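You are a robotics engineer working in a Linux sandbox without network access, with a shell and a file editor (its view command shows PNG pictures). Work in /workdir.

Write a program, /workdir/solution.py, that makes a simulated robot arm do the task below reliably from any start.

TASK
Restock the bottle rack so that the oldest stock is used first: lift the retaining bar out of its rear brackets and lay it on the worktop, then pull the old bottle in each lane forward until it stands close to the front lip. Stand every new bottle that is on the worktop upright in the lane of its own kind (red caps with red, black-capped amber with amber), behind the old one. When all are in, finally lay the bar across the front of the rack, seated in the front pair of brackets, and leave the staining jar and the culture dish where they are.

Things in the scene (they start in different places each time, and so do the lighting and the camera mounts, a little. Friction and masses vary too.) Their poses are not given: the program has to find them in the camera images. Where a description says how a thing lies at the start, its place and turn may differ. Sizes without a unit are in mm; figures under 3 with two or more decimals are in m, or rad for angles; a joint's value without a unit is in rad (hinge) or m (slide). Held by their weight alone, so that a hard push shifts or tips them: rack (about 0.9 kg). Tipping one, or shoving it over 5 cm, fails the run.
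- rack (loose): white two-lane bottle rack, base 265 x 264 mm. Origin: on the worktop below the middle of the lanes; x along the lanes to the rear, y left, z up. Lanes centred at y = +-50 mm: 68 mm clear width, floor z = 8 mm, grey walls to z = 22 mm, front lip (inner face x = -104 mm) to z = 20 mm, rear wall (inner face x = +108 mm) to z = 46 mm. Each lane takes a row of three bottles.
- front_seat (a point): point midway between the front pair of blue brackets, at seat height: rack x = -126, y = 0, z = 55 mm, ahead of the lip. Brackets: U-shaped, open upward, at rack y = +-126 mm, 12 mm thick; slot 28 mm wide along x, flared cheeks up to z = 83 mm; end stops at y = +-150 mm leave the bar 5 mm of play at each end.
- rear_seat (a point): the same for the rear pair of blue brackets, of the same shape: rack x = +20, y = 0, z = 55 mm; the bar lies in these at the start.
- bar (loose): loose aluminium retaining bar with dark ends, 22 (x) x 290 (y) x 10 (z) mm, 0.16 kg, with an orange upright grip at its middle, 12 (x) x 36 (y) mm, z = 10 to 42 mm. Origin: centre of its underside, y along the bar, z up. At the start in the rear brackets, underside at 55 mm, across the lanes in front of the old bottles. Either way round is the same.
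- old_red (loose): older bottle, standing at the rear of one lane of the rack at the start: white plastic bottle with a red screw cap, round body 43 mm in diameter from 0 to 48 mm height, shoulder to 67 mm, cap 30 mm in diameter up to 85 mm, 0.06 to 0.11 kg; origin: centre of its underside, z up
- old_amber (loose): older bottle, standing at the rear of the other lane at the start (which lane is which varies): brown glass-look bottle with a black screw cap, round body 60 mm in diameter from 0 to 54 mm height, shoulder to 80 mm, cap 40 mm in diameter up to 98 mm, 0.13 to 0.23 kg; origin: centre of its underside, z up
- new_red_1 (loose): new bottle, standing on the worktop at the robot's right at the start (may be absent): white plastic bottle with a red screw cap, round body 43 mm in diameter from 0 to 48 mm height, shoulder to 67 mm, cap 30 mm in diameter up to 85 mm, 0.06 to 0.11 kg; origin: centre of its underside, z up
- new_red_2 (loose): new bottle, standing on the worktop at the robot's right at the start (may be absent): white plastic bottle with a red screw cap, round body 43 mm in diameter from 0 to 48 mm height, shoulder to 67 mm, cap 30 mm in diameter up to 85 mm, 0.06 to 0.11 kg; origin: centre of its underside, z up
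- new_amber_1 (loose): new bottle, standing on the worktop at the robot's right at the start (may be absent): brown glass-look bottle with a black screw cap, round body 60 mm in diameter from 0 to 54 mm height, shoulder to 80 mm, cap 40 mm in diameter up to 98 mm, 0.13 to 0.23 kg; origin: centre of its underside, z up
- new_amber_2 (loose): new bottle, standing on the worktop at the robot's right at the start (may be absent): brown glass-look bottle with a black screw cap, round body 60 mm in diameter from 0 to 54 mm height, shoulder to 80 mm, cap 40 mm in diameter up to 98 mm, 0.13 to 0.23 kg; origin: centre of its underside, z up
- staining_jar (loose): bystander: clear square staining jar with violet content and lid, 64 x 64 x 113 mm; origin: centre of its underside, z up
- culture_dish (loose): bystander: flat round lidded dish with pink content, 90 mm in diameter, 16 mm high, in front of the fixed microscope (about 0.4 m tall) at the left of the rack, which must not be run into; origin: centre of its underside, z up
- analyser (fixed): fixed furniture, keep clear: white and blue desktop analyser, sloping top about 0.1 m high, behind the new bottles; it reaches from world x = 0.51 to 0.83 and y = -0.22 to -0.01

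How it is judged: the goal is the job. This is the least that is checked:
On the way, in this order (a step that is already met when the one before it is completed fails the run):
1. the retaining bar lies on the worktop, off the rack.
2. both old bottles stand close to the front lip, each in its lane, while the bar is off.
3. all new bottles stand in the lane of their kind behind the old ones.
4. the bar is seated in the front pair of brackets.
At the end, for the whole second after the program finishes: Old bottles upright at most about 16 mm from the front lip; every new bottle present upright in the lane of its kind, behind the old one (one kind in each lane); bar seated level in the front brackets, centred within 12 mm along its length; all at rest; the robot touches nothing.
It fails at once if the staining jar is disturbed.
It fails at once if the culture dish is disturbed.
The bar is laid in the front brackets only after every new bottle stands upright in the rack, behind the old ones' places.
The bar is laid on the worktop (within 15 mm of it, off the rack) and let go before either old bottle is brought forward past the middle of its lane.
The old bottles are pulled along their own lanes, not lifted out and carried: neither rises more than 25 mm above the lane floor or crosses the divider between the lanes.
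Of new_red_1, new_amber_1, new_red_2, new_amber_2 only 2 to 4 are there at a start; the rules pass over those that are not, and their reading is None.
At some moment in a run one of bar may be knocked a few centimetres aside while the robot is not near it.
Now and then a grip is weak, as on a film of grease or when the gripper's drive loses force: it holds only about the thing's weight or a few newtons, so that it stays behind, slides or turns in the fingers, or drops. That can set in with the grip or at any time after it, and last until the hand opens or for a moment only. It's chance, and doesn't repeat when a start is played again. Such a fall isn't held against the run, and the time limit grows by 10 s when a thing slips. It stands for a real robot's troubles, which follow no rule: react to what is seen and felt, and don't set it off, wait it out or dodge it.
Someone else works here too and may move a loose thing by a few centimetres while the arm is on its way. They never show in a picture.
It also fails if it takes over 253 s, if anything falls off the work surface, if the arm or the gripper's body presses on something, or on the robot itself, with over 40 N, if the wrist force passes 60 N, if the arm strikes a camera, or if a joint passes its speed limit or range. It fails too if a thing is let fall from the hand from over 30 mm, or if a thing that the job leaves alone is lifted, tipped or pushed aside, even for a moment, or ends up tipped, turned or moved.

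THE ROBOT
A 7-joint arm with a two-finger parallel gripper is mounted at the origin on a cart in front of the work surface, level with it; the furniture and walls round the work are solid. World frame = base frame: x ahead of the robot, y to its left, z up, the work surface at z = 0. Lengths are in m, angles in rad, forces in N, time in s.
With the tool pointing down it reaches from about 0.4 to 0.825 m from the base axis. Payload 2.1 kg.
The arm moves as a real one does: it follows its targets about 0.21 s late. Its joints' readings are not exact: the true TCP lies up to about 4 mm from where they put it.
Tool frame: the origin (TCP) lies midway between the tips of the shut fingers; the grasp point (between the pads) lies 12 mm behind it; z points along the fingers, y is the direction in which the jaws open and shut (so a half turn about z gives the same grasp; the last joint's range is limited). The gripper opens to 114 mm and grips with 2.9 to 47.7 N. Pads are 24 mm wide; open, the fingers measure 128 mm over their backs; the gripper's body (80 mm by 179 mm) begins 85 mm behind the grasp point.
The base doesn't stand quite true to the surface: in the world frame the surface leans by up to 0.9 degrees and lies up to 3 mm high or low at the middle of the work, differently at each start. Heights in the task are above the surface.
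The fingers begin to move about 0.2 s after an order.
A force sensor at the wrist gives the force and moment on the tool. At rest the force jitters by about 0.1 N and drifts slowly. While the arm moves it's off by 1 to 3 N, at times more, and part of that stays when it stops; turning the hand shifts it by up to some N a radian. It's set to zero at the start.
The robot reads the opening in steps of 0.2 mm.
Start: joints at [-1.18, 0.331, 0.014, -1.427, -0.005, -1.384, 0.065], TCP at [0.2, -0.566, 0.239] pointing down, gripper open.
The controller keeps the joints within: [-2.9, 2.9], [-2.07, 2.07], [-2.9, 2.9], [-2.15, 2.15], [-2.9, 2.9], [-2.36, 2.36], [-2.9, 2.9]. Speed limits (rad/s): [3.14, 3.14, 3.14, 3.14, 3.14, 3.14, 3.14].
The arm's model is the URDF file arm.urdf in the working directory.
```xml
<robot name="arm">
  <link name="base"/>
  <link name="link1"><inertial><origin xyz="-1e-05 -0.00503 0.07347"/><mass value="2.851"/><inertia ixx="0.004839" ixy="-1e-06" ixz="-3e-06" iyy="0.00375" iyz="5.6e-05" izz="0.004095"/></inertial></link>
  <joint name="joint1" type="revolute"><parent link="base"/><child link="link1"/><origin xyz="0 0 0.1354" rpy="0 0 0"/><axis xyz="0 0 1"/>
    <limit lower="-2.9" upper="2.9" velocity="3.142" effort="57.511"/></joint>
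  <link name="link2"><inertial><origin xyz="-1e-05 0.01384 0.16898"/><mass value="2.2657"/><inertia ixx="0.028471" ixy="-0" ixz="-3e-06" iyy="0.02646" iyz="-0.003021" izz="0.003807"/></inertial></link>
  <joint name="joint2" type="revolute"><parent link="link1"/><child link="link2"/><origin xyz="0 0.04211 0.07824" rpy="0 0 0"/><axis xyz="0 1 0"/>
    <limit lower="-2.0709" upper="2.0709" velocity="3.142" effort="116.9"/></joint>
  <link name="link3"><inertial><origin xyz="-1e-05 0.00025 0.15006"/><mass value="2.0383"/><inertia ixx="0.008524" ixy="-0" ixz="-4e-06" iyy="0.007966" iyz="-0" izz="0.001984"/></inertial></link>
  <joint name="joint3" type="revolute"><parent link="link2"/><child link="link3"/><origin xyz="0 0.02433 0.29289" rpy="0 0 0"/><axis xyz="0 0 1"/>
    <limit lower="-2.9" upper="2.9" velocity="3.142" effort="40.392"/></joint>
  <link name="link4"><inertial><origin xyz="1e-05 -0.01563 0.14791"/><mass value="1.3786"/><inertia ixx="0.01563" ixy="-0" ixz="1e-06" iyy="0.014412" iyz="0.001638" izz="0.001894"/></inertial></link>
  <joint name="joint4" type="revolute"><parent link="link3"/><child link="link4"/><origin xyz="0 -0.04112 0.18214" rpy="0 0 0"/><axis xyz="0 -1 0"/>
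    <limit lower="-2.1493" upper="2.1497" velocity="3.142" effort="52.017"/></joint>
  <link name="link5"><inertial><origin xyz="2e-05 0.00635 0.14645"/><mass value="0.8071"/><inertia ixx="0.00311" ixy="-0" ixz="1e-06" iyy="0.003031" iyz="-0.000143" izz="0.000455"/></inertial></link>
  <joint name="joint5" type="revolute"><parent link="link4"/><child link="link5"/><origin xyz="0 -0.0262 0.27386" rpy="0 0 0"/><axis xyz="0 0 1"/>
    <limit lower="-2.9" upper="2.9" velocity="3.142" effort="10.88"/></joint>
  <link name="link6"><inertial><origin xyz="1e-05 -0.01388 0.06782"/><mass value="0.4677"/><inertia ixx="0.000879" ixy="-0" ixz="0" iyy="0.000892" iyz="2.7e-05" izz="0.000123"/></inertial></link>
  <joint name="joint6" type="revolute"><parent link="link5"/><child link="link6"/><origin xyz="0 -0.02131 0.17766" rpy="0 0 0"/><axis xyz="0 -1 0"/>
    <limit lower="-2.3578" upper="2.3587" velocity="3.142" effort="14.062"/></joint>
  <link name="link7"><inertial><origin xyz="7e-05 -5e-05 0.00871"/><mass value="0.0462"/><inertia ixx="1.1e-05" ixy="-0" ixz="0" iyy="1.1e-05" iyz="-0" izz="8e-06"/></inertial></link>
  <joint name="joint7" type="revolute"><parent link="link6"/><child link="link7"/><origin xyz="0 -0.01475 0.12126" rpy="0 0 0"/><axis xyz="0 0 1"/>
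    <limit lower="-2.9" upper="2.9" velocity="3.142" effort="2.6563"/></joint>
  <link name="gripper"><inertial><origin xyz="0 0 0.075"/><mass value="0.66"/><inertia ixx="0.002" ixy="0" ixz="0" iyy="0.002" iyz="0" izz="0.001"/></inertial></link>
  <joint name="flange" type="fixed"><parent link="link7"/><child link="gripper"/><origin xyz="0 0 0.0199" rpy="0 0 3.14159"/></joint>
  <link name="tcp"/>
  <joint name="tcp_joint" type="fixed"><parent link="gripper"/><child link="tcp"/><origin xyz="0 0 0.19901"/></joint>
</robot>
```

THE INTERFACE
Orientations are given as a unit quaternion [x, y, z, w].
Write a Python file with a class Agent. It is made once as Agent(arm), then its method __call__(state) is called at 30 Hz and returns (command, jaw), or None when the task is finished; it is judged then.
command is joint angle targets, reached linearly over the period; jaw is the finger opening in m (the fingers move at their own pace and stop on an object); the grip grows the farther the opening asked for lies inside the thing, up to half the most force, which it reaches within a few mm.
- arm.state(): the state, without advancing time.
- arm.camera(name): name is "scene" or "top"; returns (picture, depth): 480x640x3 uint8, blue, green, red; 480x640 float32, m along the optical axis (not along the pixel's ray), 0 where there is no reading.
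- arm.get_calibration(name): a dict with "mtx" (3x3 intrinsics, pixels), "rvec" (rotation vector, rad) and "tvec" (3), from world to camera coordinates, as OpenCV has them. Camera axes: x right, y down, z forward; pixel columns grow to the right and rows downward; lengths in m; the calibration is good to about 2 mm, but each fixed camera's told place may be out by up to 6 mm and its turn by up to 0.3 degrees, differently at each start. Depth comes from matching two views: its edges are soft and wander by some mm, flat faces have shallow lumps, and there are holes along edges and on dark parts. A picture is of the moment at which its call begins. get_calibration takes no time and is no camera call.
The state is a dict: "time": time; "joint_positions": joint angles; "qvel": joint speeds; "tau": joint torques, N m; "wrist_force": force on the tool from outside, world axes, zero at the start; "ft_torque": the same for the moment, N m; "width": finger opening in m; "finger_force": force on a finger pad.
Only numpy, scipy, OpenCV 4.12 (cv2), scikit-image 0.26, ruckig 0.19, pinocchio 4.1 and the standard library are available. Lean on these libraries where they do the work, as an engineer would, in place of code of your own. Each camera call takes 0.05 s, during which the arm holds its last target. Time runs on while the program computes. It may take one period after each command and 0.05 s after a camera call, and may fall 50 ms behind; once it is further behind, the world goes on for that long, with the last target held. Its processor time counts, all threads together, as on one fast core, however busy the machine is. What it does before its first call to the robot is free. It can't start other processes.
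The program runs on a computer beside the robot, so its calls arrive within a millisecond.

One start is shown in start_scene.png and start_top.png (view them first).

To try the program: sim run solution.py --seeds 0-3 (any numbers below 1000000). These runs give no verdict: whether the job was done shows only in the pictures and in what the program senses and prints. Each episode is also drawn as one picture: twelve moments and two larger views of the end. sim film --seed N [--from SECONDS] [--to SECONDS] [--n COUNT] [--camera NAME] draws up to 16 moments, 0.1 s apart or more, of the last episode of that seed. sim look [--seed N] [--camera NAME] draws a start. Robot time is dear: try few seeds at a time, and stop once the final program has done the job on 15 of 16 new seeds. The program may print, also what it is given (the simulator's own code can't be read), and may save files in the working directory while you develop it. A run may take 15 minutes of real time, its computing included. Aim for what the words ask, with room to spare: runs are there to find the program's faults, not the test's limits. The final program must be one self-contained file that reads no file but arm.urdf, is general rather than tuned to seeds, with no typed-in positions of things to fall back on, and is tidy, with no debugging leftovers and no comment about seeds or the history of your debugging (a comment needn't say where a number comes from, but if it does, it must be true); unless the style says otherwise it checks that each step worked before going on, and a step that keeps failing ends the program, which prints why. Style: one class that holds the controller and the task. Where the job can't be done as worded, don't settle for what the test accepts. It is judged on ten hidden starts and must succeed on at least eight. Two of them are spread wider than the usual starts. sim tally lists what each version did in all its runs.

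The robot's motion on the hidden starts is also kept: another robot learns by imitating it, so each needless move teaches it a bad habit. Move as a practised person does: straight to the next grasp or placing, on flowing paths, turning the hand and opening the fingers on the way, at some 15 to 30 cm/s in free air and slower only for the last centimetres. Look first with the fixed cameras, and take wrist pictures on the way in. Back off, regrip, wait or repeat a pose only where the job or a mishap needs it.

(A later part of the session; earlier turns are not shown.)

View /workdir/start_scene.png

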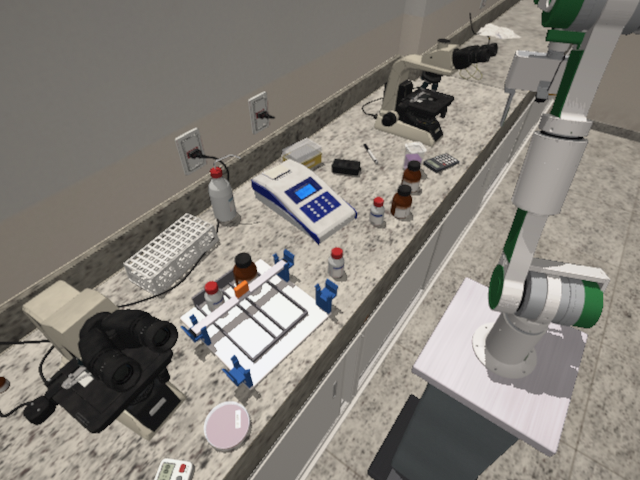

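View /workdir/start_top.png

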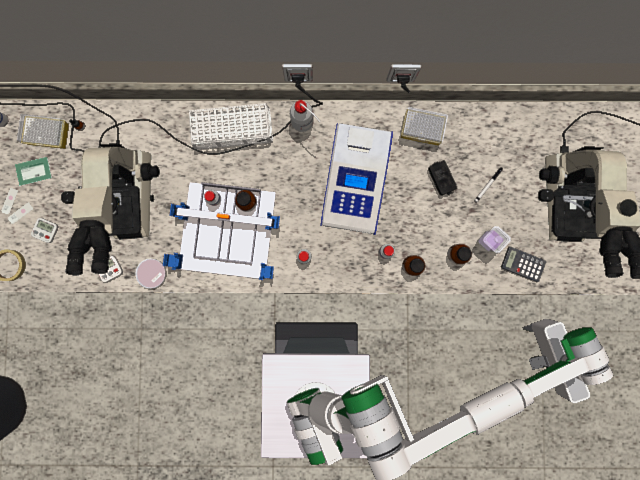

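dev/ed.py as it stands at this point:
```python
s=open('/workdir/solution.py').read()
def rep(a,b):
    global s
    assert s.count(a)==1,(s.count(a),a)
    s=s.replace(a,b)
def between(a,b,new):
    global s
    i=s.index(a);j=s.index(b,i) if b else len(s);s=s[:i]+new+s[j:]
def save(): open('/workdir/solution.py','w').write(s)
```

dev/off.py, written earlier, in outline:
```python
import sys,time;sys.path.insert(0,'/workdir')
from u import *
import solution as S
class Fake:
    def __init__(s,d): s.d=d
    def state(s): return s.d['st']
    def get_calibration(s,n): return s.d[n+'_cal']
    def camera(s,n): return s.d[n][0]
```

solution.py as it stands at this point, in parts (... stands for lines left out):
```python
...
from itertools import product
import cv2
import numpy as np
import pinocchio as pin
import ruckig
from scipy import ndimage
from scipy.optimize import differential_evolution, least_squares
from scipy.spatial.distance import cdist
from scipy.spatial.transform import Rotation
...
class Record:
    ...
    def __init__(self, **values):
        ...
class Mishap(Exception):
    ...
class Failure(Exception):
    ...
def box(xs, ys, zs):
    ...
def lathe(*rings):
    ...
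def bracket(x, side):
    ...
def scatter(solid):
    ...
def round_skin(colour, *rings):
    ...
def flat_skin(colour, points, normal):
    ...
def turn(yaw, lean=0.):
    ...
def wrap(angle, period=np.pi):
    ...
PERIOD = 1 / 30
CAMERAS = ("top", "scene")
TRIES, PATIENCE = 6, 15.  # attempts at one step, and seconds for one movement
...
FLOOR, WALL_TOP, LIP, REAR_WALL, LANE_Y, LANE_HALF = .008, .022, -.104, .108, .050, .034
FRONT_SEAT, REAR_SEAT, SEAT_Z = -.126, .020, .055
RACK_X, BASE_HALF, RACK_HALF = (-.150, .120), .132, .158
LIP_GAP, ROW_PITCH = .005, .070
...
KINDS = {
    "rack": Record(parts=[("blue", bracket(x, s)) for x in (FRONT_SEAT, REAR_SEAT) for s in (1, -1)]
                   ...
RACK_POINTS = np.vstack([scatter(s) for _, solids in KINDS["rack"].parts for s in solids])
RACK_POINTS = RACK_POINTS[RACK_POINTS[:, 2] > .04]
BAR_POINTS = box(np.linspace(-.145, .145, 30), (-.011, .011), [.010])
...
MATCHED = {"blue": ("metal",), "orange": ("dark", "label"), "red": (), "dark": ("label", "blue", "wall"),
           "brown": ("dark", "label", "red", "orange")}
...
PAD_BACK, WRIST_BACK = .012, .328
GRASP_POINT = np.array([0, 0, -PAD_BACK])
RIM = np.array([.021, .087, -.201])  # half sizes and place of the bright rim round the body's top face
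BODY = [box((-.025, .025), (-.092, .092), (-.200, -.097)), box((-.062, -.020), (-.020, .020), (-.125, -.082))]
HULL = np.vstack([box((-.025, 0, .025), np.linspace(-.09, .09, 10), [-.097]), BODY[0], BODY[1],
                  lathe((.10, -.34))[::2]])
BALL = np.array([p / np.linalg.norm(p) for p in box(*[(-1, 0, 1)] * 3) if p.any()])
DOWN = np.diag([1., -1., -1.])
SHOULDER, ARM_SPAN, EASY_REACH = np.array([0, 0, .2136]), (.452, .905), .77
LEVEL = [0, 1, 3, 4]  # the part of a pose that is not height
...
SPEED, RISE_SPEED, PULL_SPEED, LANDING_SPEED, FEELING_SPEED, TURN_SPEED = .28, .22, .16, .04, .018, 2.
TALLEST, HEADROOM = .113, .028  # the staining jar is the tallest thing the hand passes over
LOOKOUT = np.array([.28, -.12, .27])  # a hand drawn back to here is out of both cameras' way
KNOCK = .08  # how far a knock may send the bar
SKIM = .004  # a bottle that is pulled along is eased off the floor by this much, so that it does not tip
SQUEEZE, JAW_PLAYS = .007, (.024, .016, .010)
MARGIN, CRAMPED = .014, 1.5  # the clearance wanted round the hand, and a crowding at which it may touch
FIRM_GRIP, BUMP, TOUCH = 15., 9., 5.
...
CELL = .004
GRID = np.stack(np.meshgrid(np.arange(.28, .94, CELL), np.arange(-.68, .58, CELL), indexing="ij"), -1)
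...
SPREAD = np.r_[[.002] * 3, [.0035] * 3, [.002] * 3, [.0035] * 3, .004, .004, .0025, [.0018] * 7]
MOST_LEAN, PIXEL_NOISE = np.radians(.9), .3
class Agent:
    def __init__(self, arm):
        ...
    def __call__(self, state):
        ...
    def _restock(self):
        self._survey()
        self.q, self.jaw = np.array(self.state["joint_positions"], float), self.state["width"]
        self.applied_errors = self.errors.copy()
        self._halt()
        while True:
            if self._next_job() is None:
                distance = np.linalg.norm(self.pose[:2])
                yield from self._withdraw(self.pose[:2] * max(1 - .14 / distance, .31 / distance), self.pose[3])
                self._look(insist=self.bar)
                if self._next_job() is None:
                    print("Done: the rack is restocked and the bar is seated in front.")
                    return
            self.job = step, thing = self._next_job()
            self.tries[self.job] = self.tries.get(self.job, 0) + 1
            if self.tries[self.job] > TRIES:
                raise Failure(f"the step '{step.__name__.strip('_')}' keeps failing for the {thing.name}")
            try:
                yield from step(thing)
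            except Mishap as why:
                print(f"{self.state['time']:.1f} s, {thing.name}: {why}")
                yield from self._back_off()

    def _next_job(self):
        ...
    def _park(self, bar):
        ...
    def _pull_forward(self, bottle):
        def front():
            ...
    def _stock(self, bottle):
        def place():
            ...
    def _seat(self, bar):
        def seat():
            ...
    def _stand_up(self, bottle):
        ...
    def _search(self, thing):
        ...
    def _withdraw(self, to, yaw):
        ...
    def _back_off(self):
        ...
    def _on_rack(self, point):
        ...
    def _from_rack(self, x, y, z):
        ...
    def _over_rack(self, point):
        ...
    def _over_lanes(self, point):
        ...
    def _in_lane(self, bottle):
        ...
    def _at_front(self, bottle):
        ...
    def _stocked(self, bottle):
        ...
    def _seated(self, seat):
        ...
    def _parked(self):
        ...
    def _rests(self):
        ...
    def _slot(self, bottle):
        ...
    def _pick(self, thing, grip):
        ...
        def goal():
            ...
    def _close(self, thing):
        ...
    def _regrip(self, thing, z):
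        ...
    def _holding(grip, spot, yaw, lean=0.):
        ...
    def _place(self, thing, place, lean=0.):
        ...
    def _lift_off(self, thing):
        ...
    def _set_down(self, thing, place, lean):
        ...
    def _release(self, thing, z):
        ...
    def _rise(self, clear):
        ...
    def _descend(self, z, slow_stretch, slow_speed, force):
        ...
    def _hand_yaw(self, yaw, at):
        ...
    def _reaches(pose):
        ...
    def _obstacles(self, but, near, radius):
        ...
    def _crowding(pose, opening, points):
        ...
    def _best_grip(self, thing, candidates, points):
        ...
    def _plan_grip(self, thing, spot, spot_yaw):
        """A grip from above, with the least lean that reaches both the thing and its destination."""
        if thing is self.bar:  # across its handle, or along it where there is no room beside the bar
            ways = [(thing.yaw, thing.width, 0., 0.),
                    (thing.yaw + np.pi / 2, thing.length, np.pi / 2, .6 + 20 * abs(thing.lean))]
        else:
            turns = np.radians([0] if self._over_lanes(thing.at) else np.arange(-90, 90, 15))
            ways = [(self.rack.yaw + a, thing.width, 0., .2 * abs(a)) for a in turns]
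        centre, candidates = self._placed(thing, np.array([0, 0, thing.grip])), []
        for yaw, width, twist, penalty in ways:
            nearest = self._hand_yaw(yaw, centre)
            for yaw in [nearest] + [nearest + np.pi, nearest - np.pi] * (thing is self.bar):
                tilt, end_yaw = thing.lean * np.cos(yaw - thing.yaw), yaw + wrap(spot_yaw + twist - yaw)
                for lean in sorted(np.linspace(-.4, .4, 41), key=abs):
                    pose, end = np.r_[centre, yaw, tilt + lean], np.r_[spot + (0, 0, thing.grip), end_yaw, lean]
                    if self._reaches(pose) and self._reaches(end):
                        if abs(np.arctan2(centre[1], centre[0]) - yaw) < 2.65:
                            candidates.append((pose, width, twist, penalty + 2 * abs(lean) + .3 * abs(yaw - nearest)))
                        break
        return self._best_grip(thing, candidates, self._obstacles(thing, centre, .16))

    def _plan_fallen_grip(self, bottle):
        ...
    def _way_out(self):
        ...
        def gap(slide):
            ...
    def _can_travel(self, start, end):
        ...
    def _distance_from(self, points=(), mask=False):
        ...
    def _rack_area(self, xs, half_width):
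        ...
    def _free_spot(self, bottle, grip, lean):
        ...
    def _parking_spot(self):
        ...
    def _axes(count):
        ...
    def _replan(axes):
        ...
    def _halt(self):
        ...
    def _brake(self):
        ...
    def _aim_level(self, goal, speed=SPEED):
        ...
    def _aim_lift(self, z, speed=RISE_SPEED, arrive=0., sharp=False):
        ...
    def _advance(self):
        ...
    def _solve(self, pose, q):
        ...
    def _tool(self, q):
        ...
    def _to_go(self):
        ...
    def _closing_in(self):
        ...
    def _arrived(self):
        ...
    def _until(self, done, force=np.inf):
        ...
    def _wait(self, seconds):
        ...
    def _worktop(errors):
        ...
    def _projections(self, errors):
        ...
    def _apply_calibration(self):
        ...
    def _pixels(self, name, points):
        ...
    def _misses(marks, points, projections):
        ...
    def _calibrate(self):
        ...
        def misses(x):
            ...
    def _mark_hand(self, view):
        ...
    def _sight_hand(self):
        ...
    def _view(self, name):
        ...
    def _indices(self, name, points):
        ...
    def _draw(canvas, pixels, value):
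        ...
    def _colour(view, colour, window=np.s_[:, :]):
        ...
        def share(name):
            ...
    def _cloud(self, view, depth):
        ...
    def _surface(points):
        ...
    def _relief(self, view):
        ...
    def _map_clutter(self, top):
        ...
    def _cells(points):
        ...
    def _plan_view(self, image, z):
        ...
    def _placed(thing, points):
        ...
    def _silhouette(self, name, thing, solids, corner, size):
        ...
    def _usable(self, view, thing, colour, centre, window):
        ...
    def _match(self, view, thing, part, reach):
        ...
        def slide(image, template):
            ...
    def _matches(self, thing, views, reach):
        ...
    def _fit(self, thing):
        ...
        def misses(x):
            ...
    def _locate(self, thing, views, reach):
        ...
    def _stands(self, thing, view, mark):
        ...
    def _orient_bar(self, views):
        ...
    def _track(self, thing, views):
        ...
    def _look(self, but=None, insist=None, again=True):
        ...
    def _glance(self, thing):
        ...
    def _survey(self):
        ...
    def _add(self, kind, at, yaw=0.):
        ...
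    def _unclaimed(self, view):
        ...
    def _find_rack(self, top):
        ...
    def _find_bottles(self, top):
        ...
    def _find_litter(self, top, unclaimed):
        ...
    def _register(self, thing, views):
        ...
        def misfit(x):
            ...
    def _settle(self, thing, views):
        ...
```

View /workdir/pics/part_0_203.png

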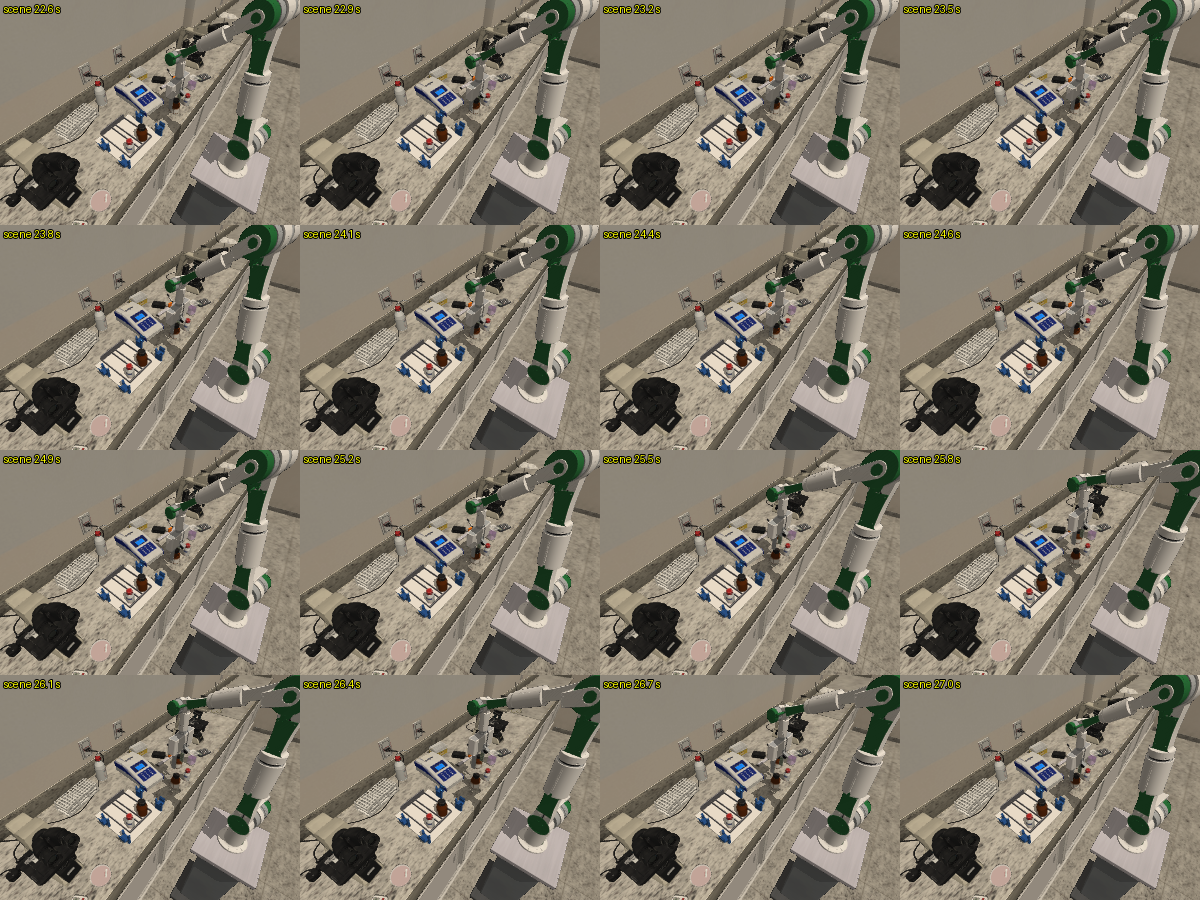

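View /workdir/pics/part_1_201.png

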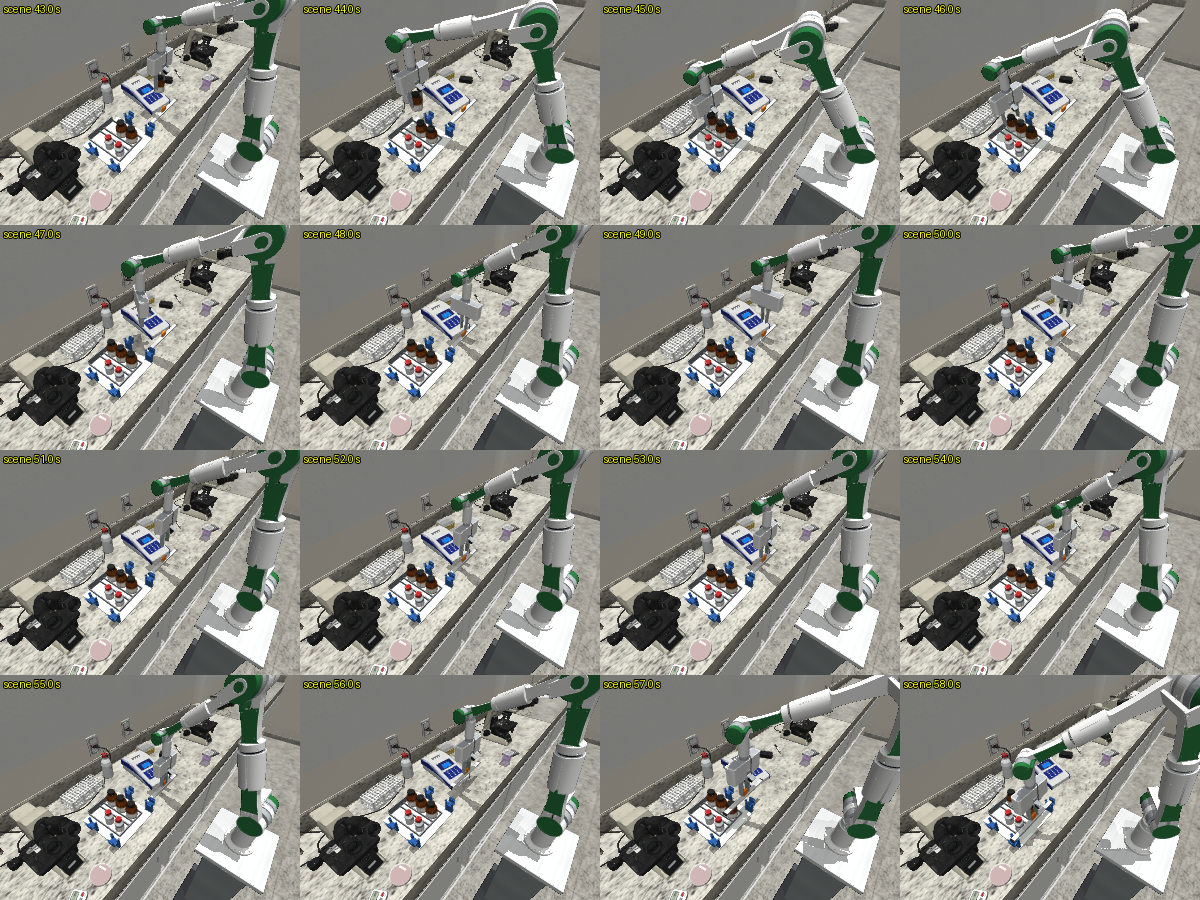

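```bash
cd /workdir/dev; python3 - <<'E'
from ed import *
between('''        if thing is self.bar:  # across its handle''','''            nearest = self._hand_yaw(yaw, centre)''','''        if thing is self.bar:  # across its handle or, where there is no room beside it, along it and a little aside
            ways = [(thing.yaw, thing.width, 0., 0., 0.)]
            ways += [(thing.yaw + np.pi / 2, thing.length, np.pi / 2, aside, .3 + 20 * abs(thing.lean) + 10 * abs(aside))
                     for aside in (0., .006, -.006)]
        else:
            turns = np.radians([0] if self._over_lanes(thing.at) else np.arange(-90, 90, 15))
            ways = [(self.rack.yaw + a, thing.width, 0., 0., .2 * abs(a)) for a in turns]
        candidates = []
        for yaw, width, twist, aside, penalty in ways:
            centre = self._placed(thing, np.array([0, aside, thing.grip]))
''')
rep("return self._best_grip(thing, candidates, self._obstacles(thing, centre, .16))","return self._best_grip(thing, candidates, self._obstacles(thing, thing.at, .16))")
rep(".3 + 20 * abs(thing.lean) + 10 * abs(aside))",".3 + 20 * abs(thing.lean) + abs(aside))")
save()
E
cd ..; cat > dev/kin.py <<'E'
from off import *
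import io,contextlib
class K(S.Agent):
    def _survey(s): pass
    def _look(s,*a,**k): pass
    def _glance(s,t): return True
    def _sight_hand(s): return iter(())
    def _plan_grip(s,t,*a):
        g=super()._plan_grip(t,*a);s.notes.append((t.kind,round(g.pose[4],2),round(g.twist),round(g.crowding,1)));return g
g=np.random.default_rng(int(sys.argv[1]))
for n in range(40):
    d=load(n);a=K(Fake(d));a.state=d['st'];S.Agent._survey(a);a.notes=[]
    rel=[(t,a._on_rack(t.at)) for t in a.things[1:] if t.old or t is a.bar]
    a.rack.yaw=g.uniform(-.3,.3);a.rack.at=np.array([g.uniform(.48,.63),g.uniform(.16,.31),0]);a.bar.yaw=a.rack.yaw+np.pi/2
    for t,p in rel: t.at=a._from_rack(*p)
    done=[]
    for b in a.bottles:
        while not b.old:
            b.at=np.array([g.uniform(.36,.62),g.uniform(-.5,0),0])
            if np.linalg.norm(np.vstack([a.clutter]+done)[:,:2]-b.at[:2],axis=1).min()>.05+.025*bool(done): done.append(b.at[None]);break
    st=dict(d['st']);st['wrist_force']=np.zeros(3);err=sp=lim=0;out=io.StringIO();j6=-9
    with contextlib.redirect_stdout(out):
      while True:
        r=a(dict(st))
        if r is None: break
        q,j=r;sp=max(sp,np.abs(q-st['joint_positions']).max()*30);lim=max(lim,(np.abs(q)/a.model.upperPositionLimit).max());j6=max(j6,q[5])
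        err=max(err,np.linalg.norm(a._tool(q).act(S.GRASP_POINT)-a.pose[:3]))
        w=st['width']+np.clip(j-st['width'],-.004,.004);gw=a.grip.width if hasattr(a,'grip') else 0;stop=j<gw and w<gw and st['width']>=gw-1e-9
        st.update(time=st['time']+1/30,joint_positions=q.copy(),width=gw if stop else w,finger_force=24.*stop)
    print(n,a.rack.at[:2]*1e3,'%.0f'%np.degrees(a.rack.yaw),'t %.0f err %.1f speed %.1f lim %.3f j6 %.1f'%(st['time'],err*1e3,sp,lim,j6),[x for x in a.notes if x[1] or x[2] or x[3]>1],out.getvalue()[:70].strip().replace(': the rack is restocked and the bar is seated in front.',''))
E
python3 dev/kin.py 0 | sed 's/np.float64//g'
```

```text
0 [520.5 166.1] 5 t 35 err 0.0 speed 2.1 lim 0.981 j6 -0.9 [('red', (0.18), 0, (0.0))] Done
1 [484.2 178.6] -3 t 52 err 0.0 speed 2.1 lim 0.982 j6 -0.9 [('red', (0.04), 0, (0.0)), ('bar', (-0.02), 0, (0.0))] Done
2 [567.  204.8] -14 t 46 err 0.0 speed 0.8 lim 0.984 j6 -0.8 [] Done
3 [555.  223.8] 16 t 48 err 0.0 speed 1.3 lim 0.989 j6 -0.9 [('amber', (0.1), 0, (0.0)), ('amber', (0.06), 0, (0.0))] Done
4 [603.4 232. ] 13 t 42 err 0.0 speed 1.0 lim 0.978 j6 -0.8 [] Done
5 [486.1 269.8] 15 t 46 err 0.0 speed 0.9 lim 0.971 j6 -0.9 [('bar', (0.0), 2, (0.0))] Done
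6 [564.3 198.8] 16 t 49 err 0.0 speed 0.9 lim 0.981 j6 -0.8 [] Done
7 [602.7 254. ] -3 t 50 err 0.0 speed 0.9 lim 0.988 j6 -0.8 [('amber', (0.14), 0, (0.0))] Done
8 [577.9 201.1] -14 t 47 err 0.0 speed 1.2 lim 0.980 j6 -0.9 [('red', (0.1), 0, (0.0))] Done
9 [596.4 206.3] 16 t 40 err 0.0 speed 1.3 lim 0.978 j6 -0.8 [] Done
10 [505.1 219.3] 7 t 44 err 0.0 speed 2.1 lim 0.985 j6 -0.8 [('amber', (0.18), 0, (0.0))] Done
11 [566.7 250.3] -10 t 55 err 0.0 speed 2.4 lim 0.989 j6 -0.9 [('amber', (0.08), 0, (0.0))] Done
12 [549.1 236.1] 7 t 45 err 0.0 speed 2.2 lim 0.973 j6 -0.8 [] Done
13 [552.8 223.4] 10 t 41 err 0.0 speed 1.4 lim 0.943 j6 -0.8 [] Done
14 [513.8 214.3] 10 t 37 err 0.0 speed 2.1 lim 0.959 j6 -0.9 [] Done
15 [591.7 287.8] -17 t 54 err 0.0 speed 2.4 lim 0.980 j6 -0.8 [('amber', (0.12), 0, (0.0)), ('red', (0.02), 0, (0.0))] Done
16 [603.6 294.5] 6 t 55 err 0.0 speed 1.6 lim 0.988 j6 -0.8 [('red', (0.04), 0, (0.0))] Done
17 [556.8 163.6] -10 t 46 err 0.0 speed 0.8 lim 0.985 j6 -0.8 [('red', (0.08), 0, (0.0)), ('amber', (0.12), 0, (0.0))] Done
18 [576.9 251.7] 7 t 47 err 0.0 speed 2.2 lim 0.957 j6 -0.8 [] Done
19 [500.5 206.9] 7 t 39 err 0.0 speed 1.4 lim 0.969 j6 -0.8 [] Done
20 [588.9 172.4] 5 t 45 err 0.0 speed 1.5 lim 0.990 j6 -0.8 [('red', (0.06), 0, (0.0)), ('bar', (0.0), 2, (0.0))] Done
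21 [603.6 262.1] -1 t 46 err 0.0 speed 2.0 lim 0.989 j6 -0.9 [('amber', (0.04), 0, (0.0))] Done
22 [480.7 208.4] -14 t 44 err 0.0 speed 1.9 lim 0.985 j6 -0.8 [] Done
23 [566.6 240.4] -11 t 38 err 0.0 speed 2.4 lim 0.982 j6 -0.8 [('bar', (0.0), 2, (0.0))] Done
24 [584.3 264.4] -9 t 53 err 0.0 speed 2.2 lim 0.984 j6 -0.8 [('red', (0.06), 0, (0.0))] Done
25 [561.9 251.9] -7 t 45 err 0.0 speed 2.4 lim 0.986 j6 -0.8 [('amber', (0.14), 0, (0.0))] Done
26 [625.7 294.7] -11 t 41 err 0.0 speed 1.0 lim 0.958 j6 -0.8 [] Done
27 [555.1 187.5] 9 t 51 err 0.0 speed 2.3 lim 0.988 j6 -0.8 [] Done
28 [589.6 245.2] -8 t 52 err 0.0 speed 2.4 lim 0.979 j6 -0.8 [('bar', (0.0), 2, (0.0))] Done
29 [581.  245.2] -8 t 61 err 0.0 speed 1.0 lim 0.973 j6 -0.8 [] Done
30 [599.3 248.3] 8 t 57 err 0.0 speed 1.1 lim 0.980 j6 -0.8 [] Done
31 [617.3 272.7] -5 t 45 err 0.0 speed 2.0 lim 0.979 j6 -0.8 [('bar', (0.0), 2, (0.0))] Done
32 [570.2 278.4] 13 t 39 err 0.0 speed 2.0 lim 0.932 j6 -0.9 [] Done
33 [603.4 186. ] -1 t 41 err 0.0 speed 1.3 lim 0.899 j6 -0.9 [] Done
34 [484.2 259.9] -15 t 45 err 0.0 speed 1.9 lim 0.983 j6 -0.8 [('amber', (0.08), 0, (0.0))] Done
35 [613.6 236.5] 12 t 40 err 0.0 speed 1.2 lim 0.918 j6 -0.9 [] Done
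36 [545.3 307.4] 9 t 52 err 0.0 speed 1.8 lim 0.982 j6 -0.9 [('amber', (0.04), 0, (0.0)), ('red', (0.14), 0, (0.0))] Done
37 [564.2 249.6] -10 t 54 err 0.0 speed 2.4 lim 0.975 j6 -0.8 [] Done
38 [594.3 288.2] -11 t 53 err 0.0 speed 2.4 lim 0.981 j6 -0.8 [('red', (0.1), 0, (0.0))] Done
39 [528.4 183.2] 12 t 36 err 0.0 speed 2.1 lim 0.969 j6 -0.8 [] Done
```

```bash
cd /workdir; awk 'length>120{print FNR}' solution.py; md5sum solution.py; sim run solution.py --seeds 300-303
```

```text
9e4d4bb6da5ec13e5ce57357f6d67f8a  solution.py
seed 300: ran (48.69 s, 0.47 s of it while the program computed)
  peaks (forces smoothed over 0.04 s; joint_speed as a share of its limit): {'wrist_N': 4.79, 'joint_speed': 0.25}; upsets: ['new_red_2 was moved 15 mm at 1.9 s']
  printed:
    31.8 s, new red bottle: the grip is weak, so it is renewed
    Done: the rack is restocked and the bar is seated in front.
seed 301: ran (41.94 s, 0.62 s of it while the program computed)
  peaks (forces smoothed over 0.04 s; joint_speed as a share of its limit): {'wrist_N': 4.73, 'joint_speed': 0.47}; upsets: ['new_red_2 was moved 23 mm at 1.8 s']
  printed:
    Done: the rack is restocked and the bar is seated in front.
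seed 302: ran (104.0 s, 5.2 s of it while the program computed)
  peaks (forces smoothed over 0.04 s; joint_speed as a share of its limit): {'wrist_N': 13.37, 'joint_speed': 0.71}; upsets: ['new_red_1 was moved 35 mm at 1.5 s']
  printed:
    65.0 s, bar: the fingers met something on the way down
    73.7 s, bar: the fingers met something on the way down
    81.9 s, bar: the fingers met something on the way down
    90.7 s, bar: the fingers met something on the way down
    98.6 s, bar: the fingers met something on the way down
    Stopped: the step 'seat' keeps failing for the bar.
seed 303: ran (59.88 s, 1.26 s of it while the program computed)
  peaks (forces smoothed over 0.04 s; joint_speed as a share of its limit): {'wrist_N': 4.91, 'joint_speed': 0.62}; upsets: ['bar knocked at 58.0 s']
  printed:
    15.5 s, old red bottle: the grip is weak, so it is renewed
    21.5 s, new red bottle: the grip is weak, so it is renewed
    Done: the rack is restocked and the bar is seated in front.
seed 300 drawn, picture: /workdir/pics/film_96_300.png
seed 301 drawn, picture: /workdir/pics/film_96_301.png
seed 302 drawn, picture: /workdir/pics/film_96_302.png
seed 303 drawn, picture: /workdir/pics/film_96_303.png
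4 run
```

View /workdir/pics/film_96_302.png

View /workdir/pics/film_96_303.png

```bash
cd /workdir; sim film --seed 302 --from 52 --to 61 --n 16
```

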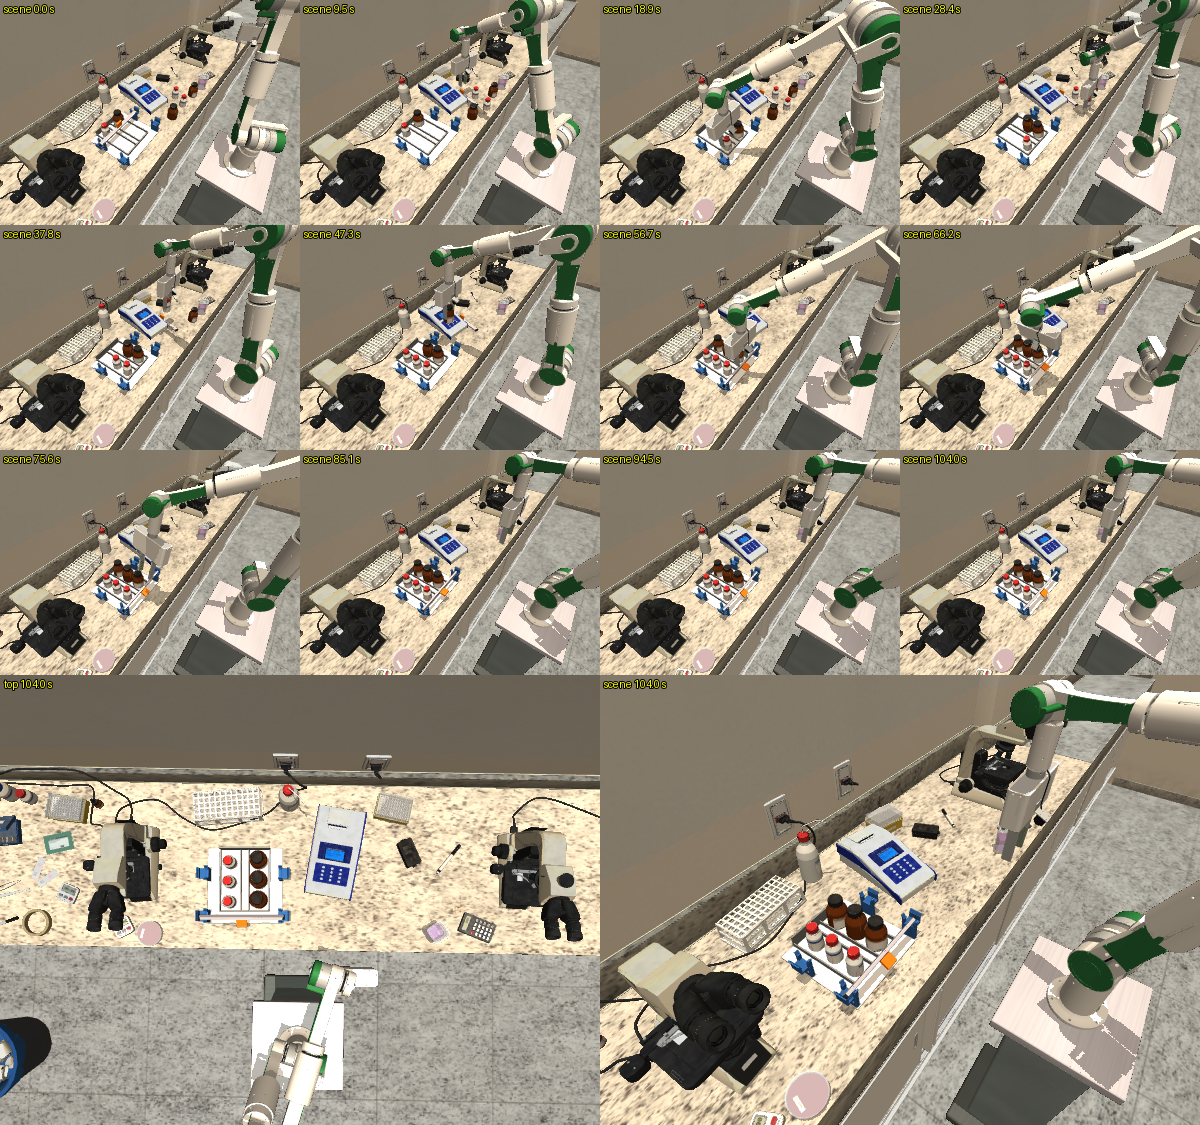

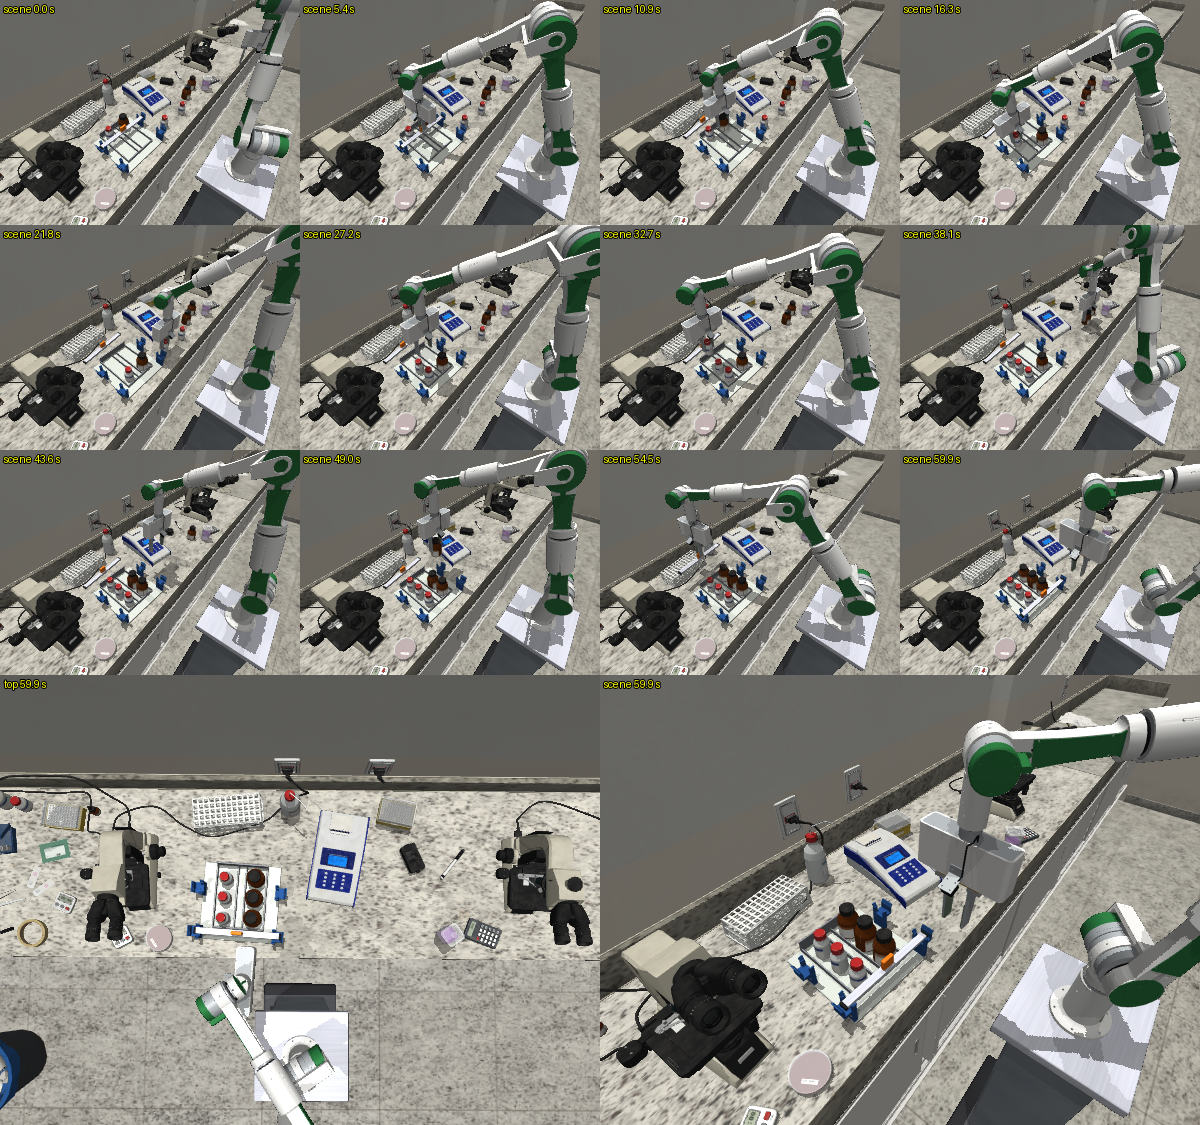

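```text
picture: /workdir/pics/part_2_302.png
```

View /workdir/pics/part_2_302.png

```bash
cd /workdir; sim film --seed 302 --from 55.3 --to 56.9 --n 4 --camera scene; sim film --seed 302 --from 50.5 --to 53.5 --n 4 --camera top
```

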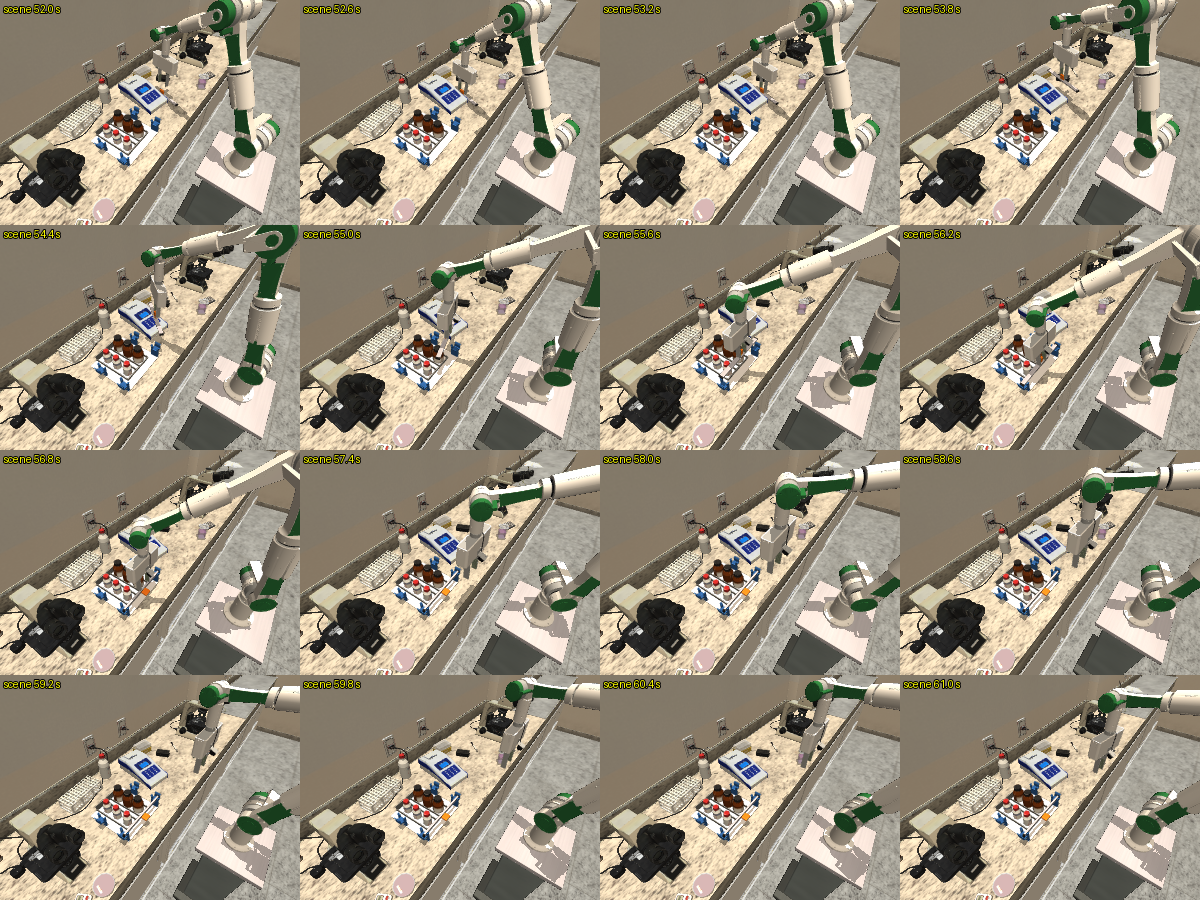

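```text
picture: /workdir/pics/part_3_302.png
picture: /workdir/pics/part_4_302.png
```

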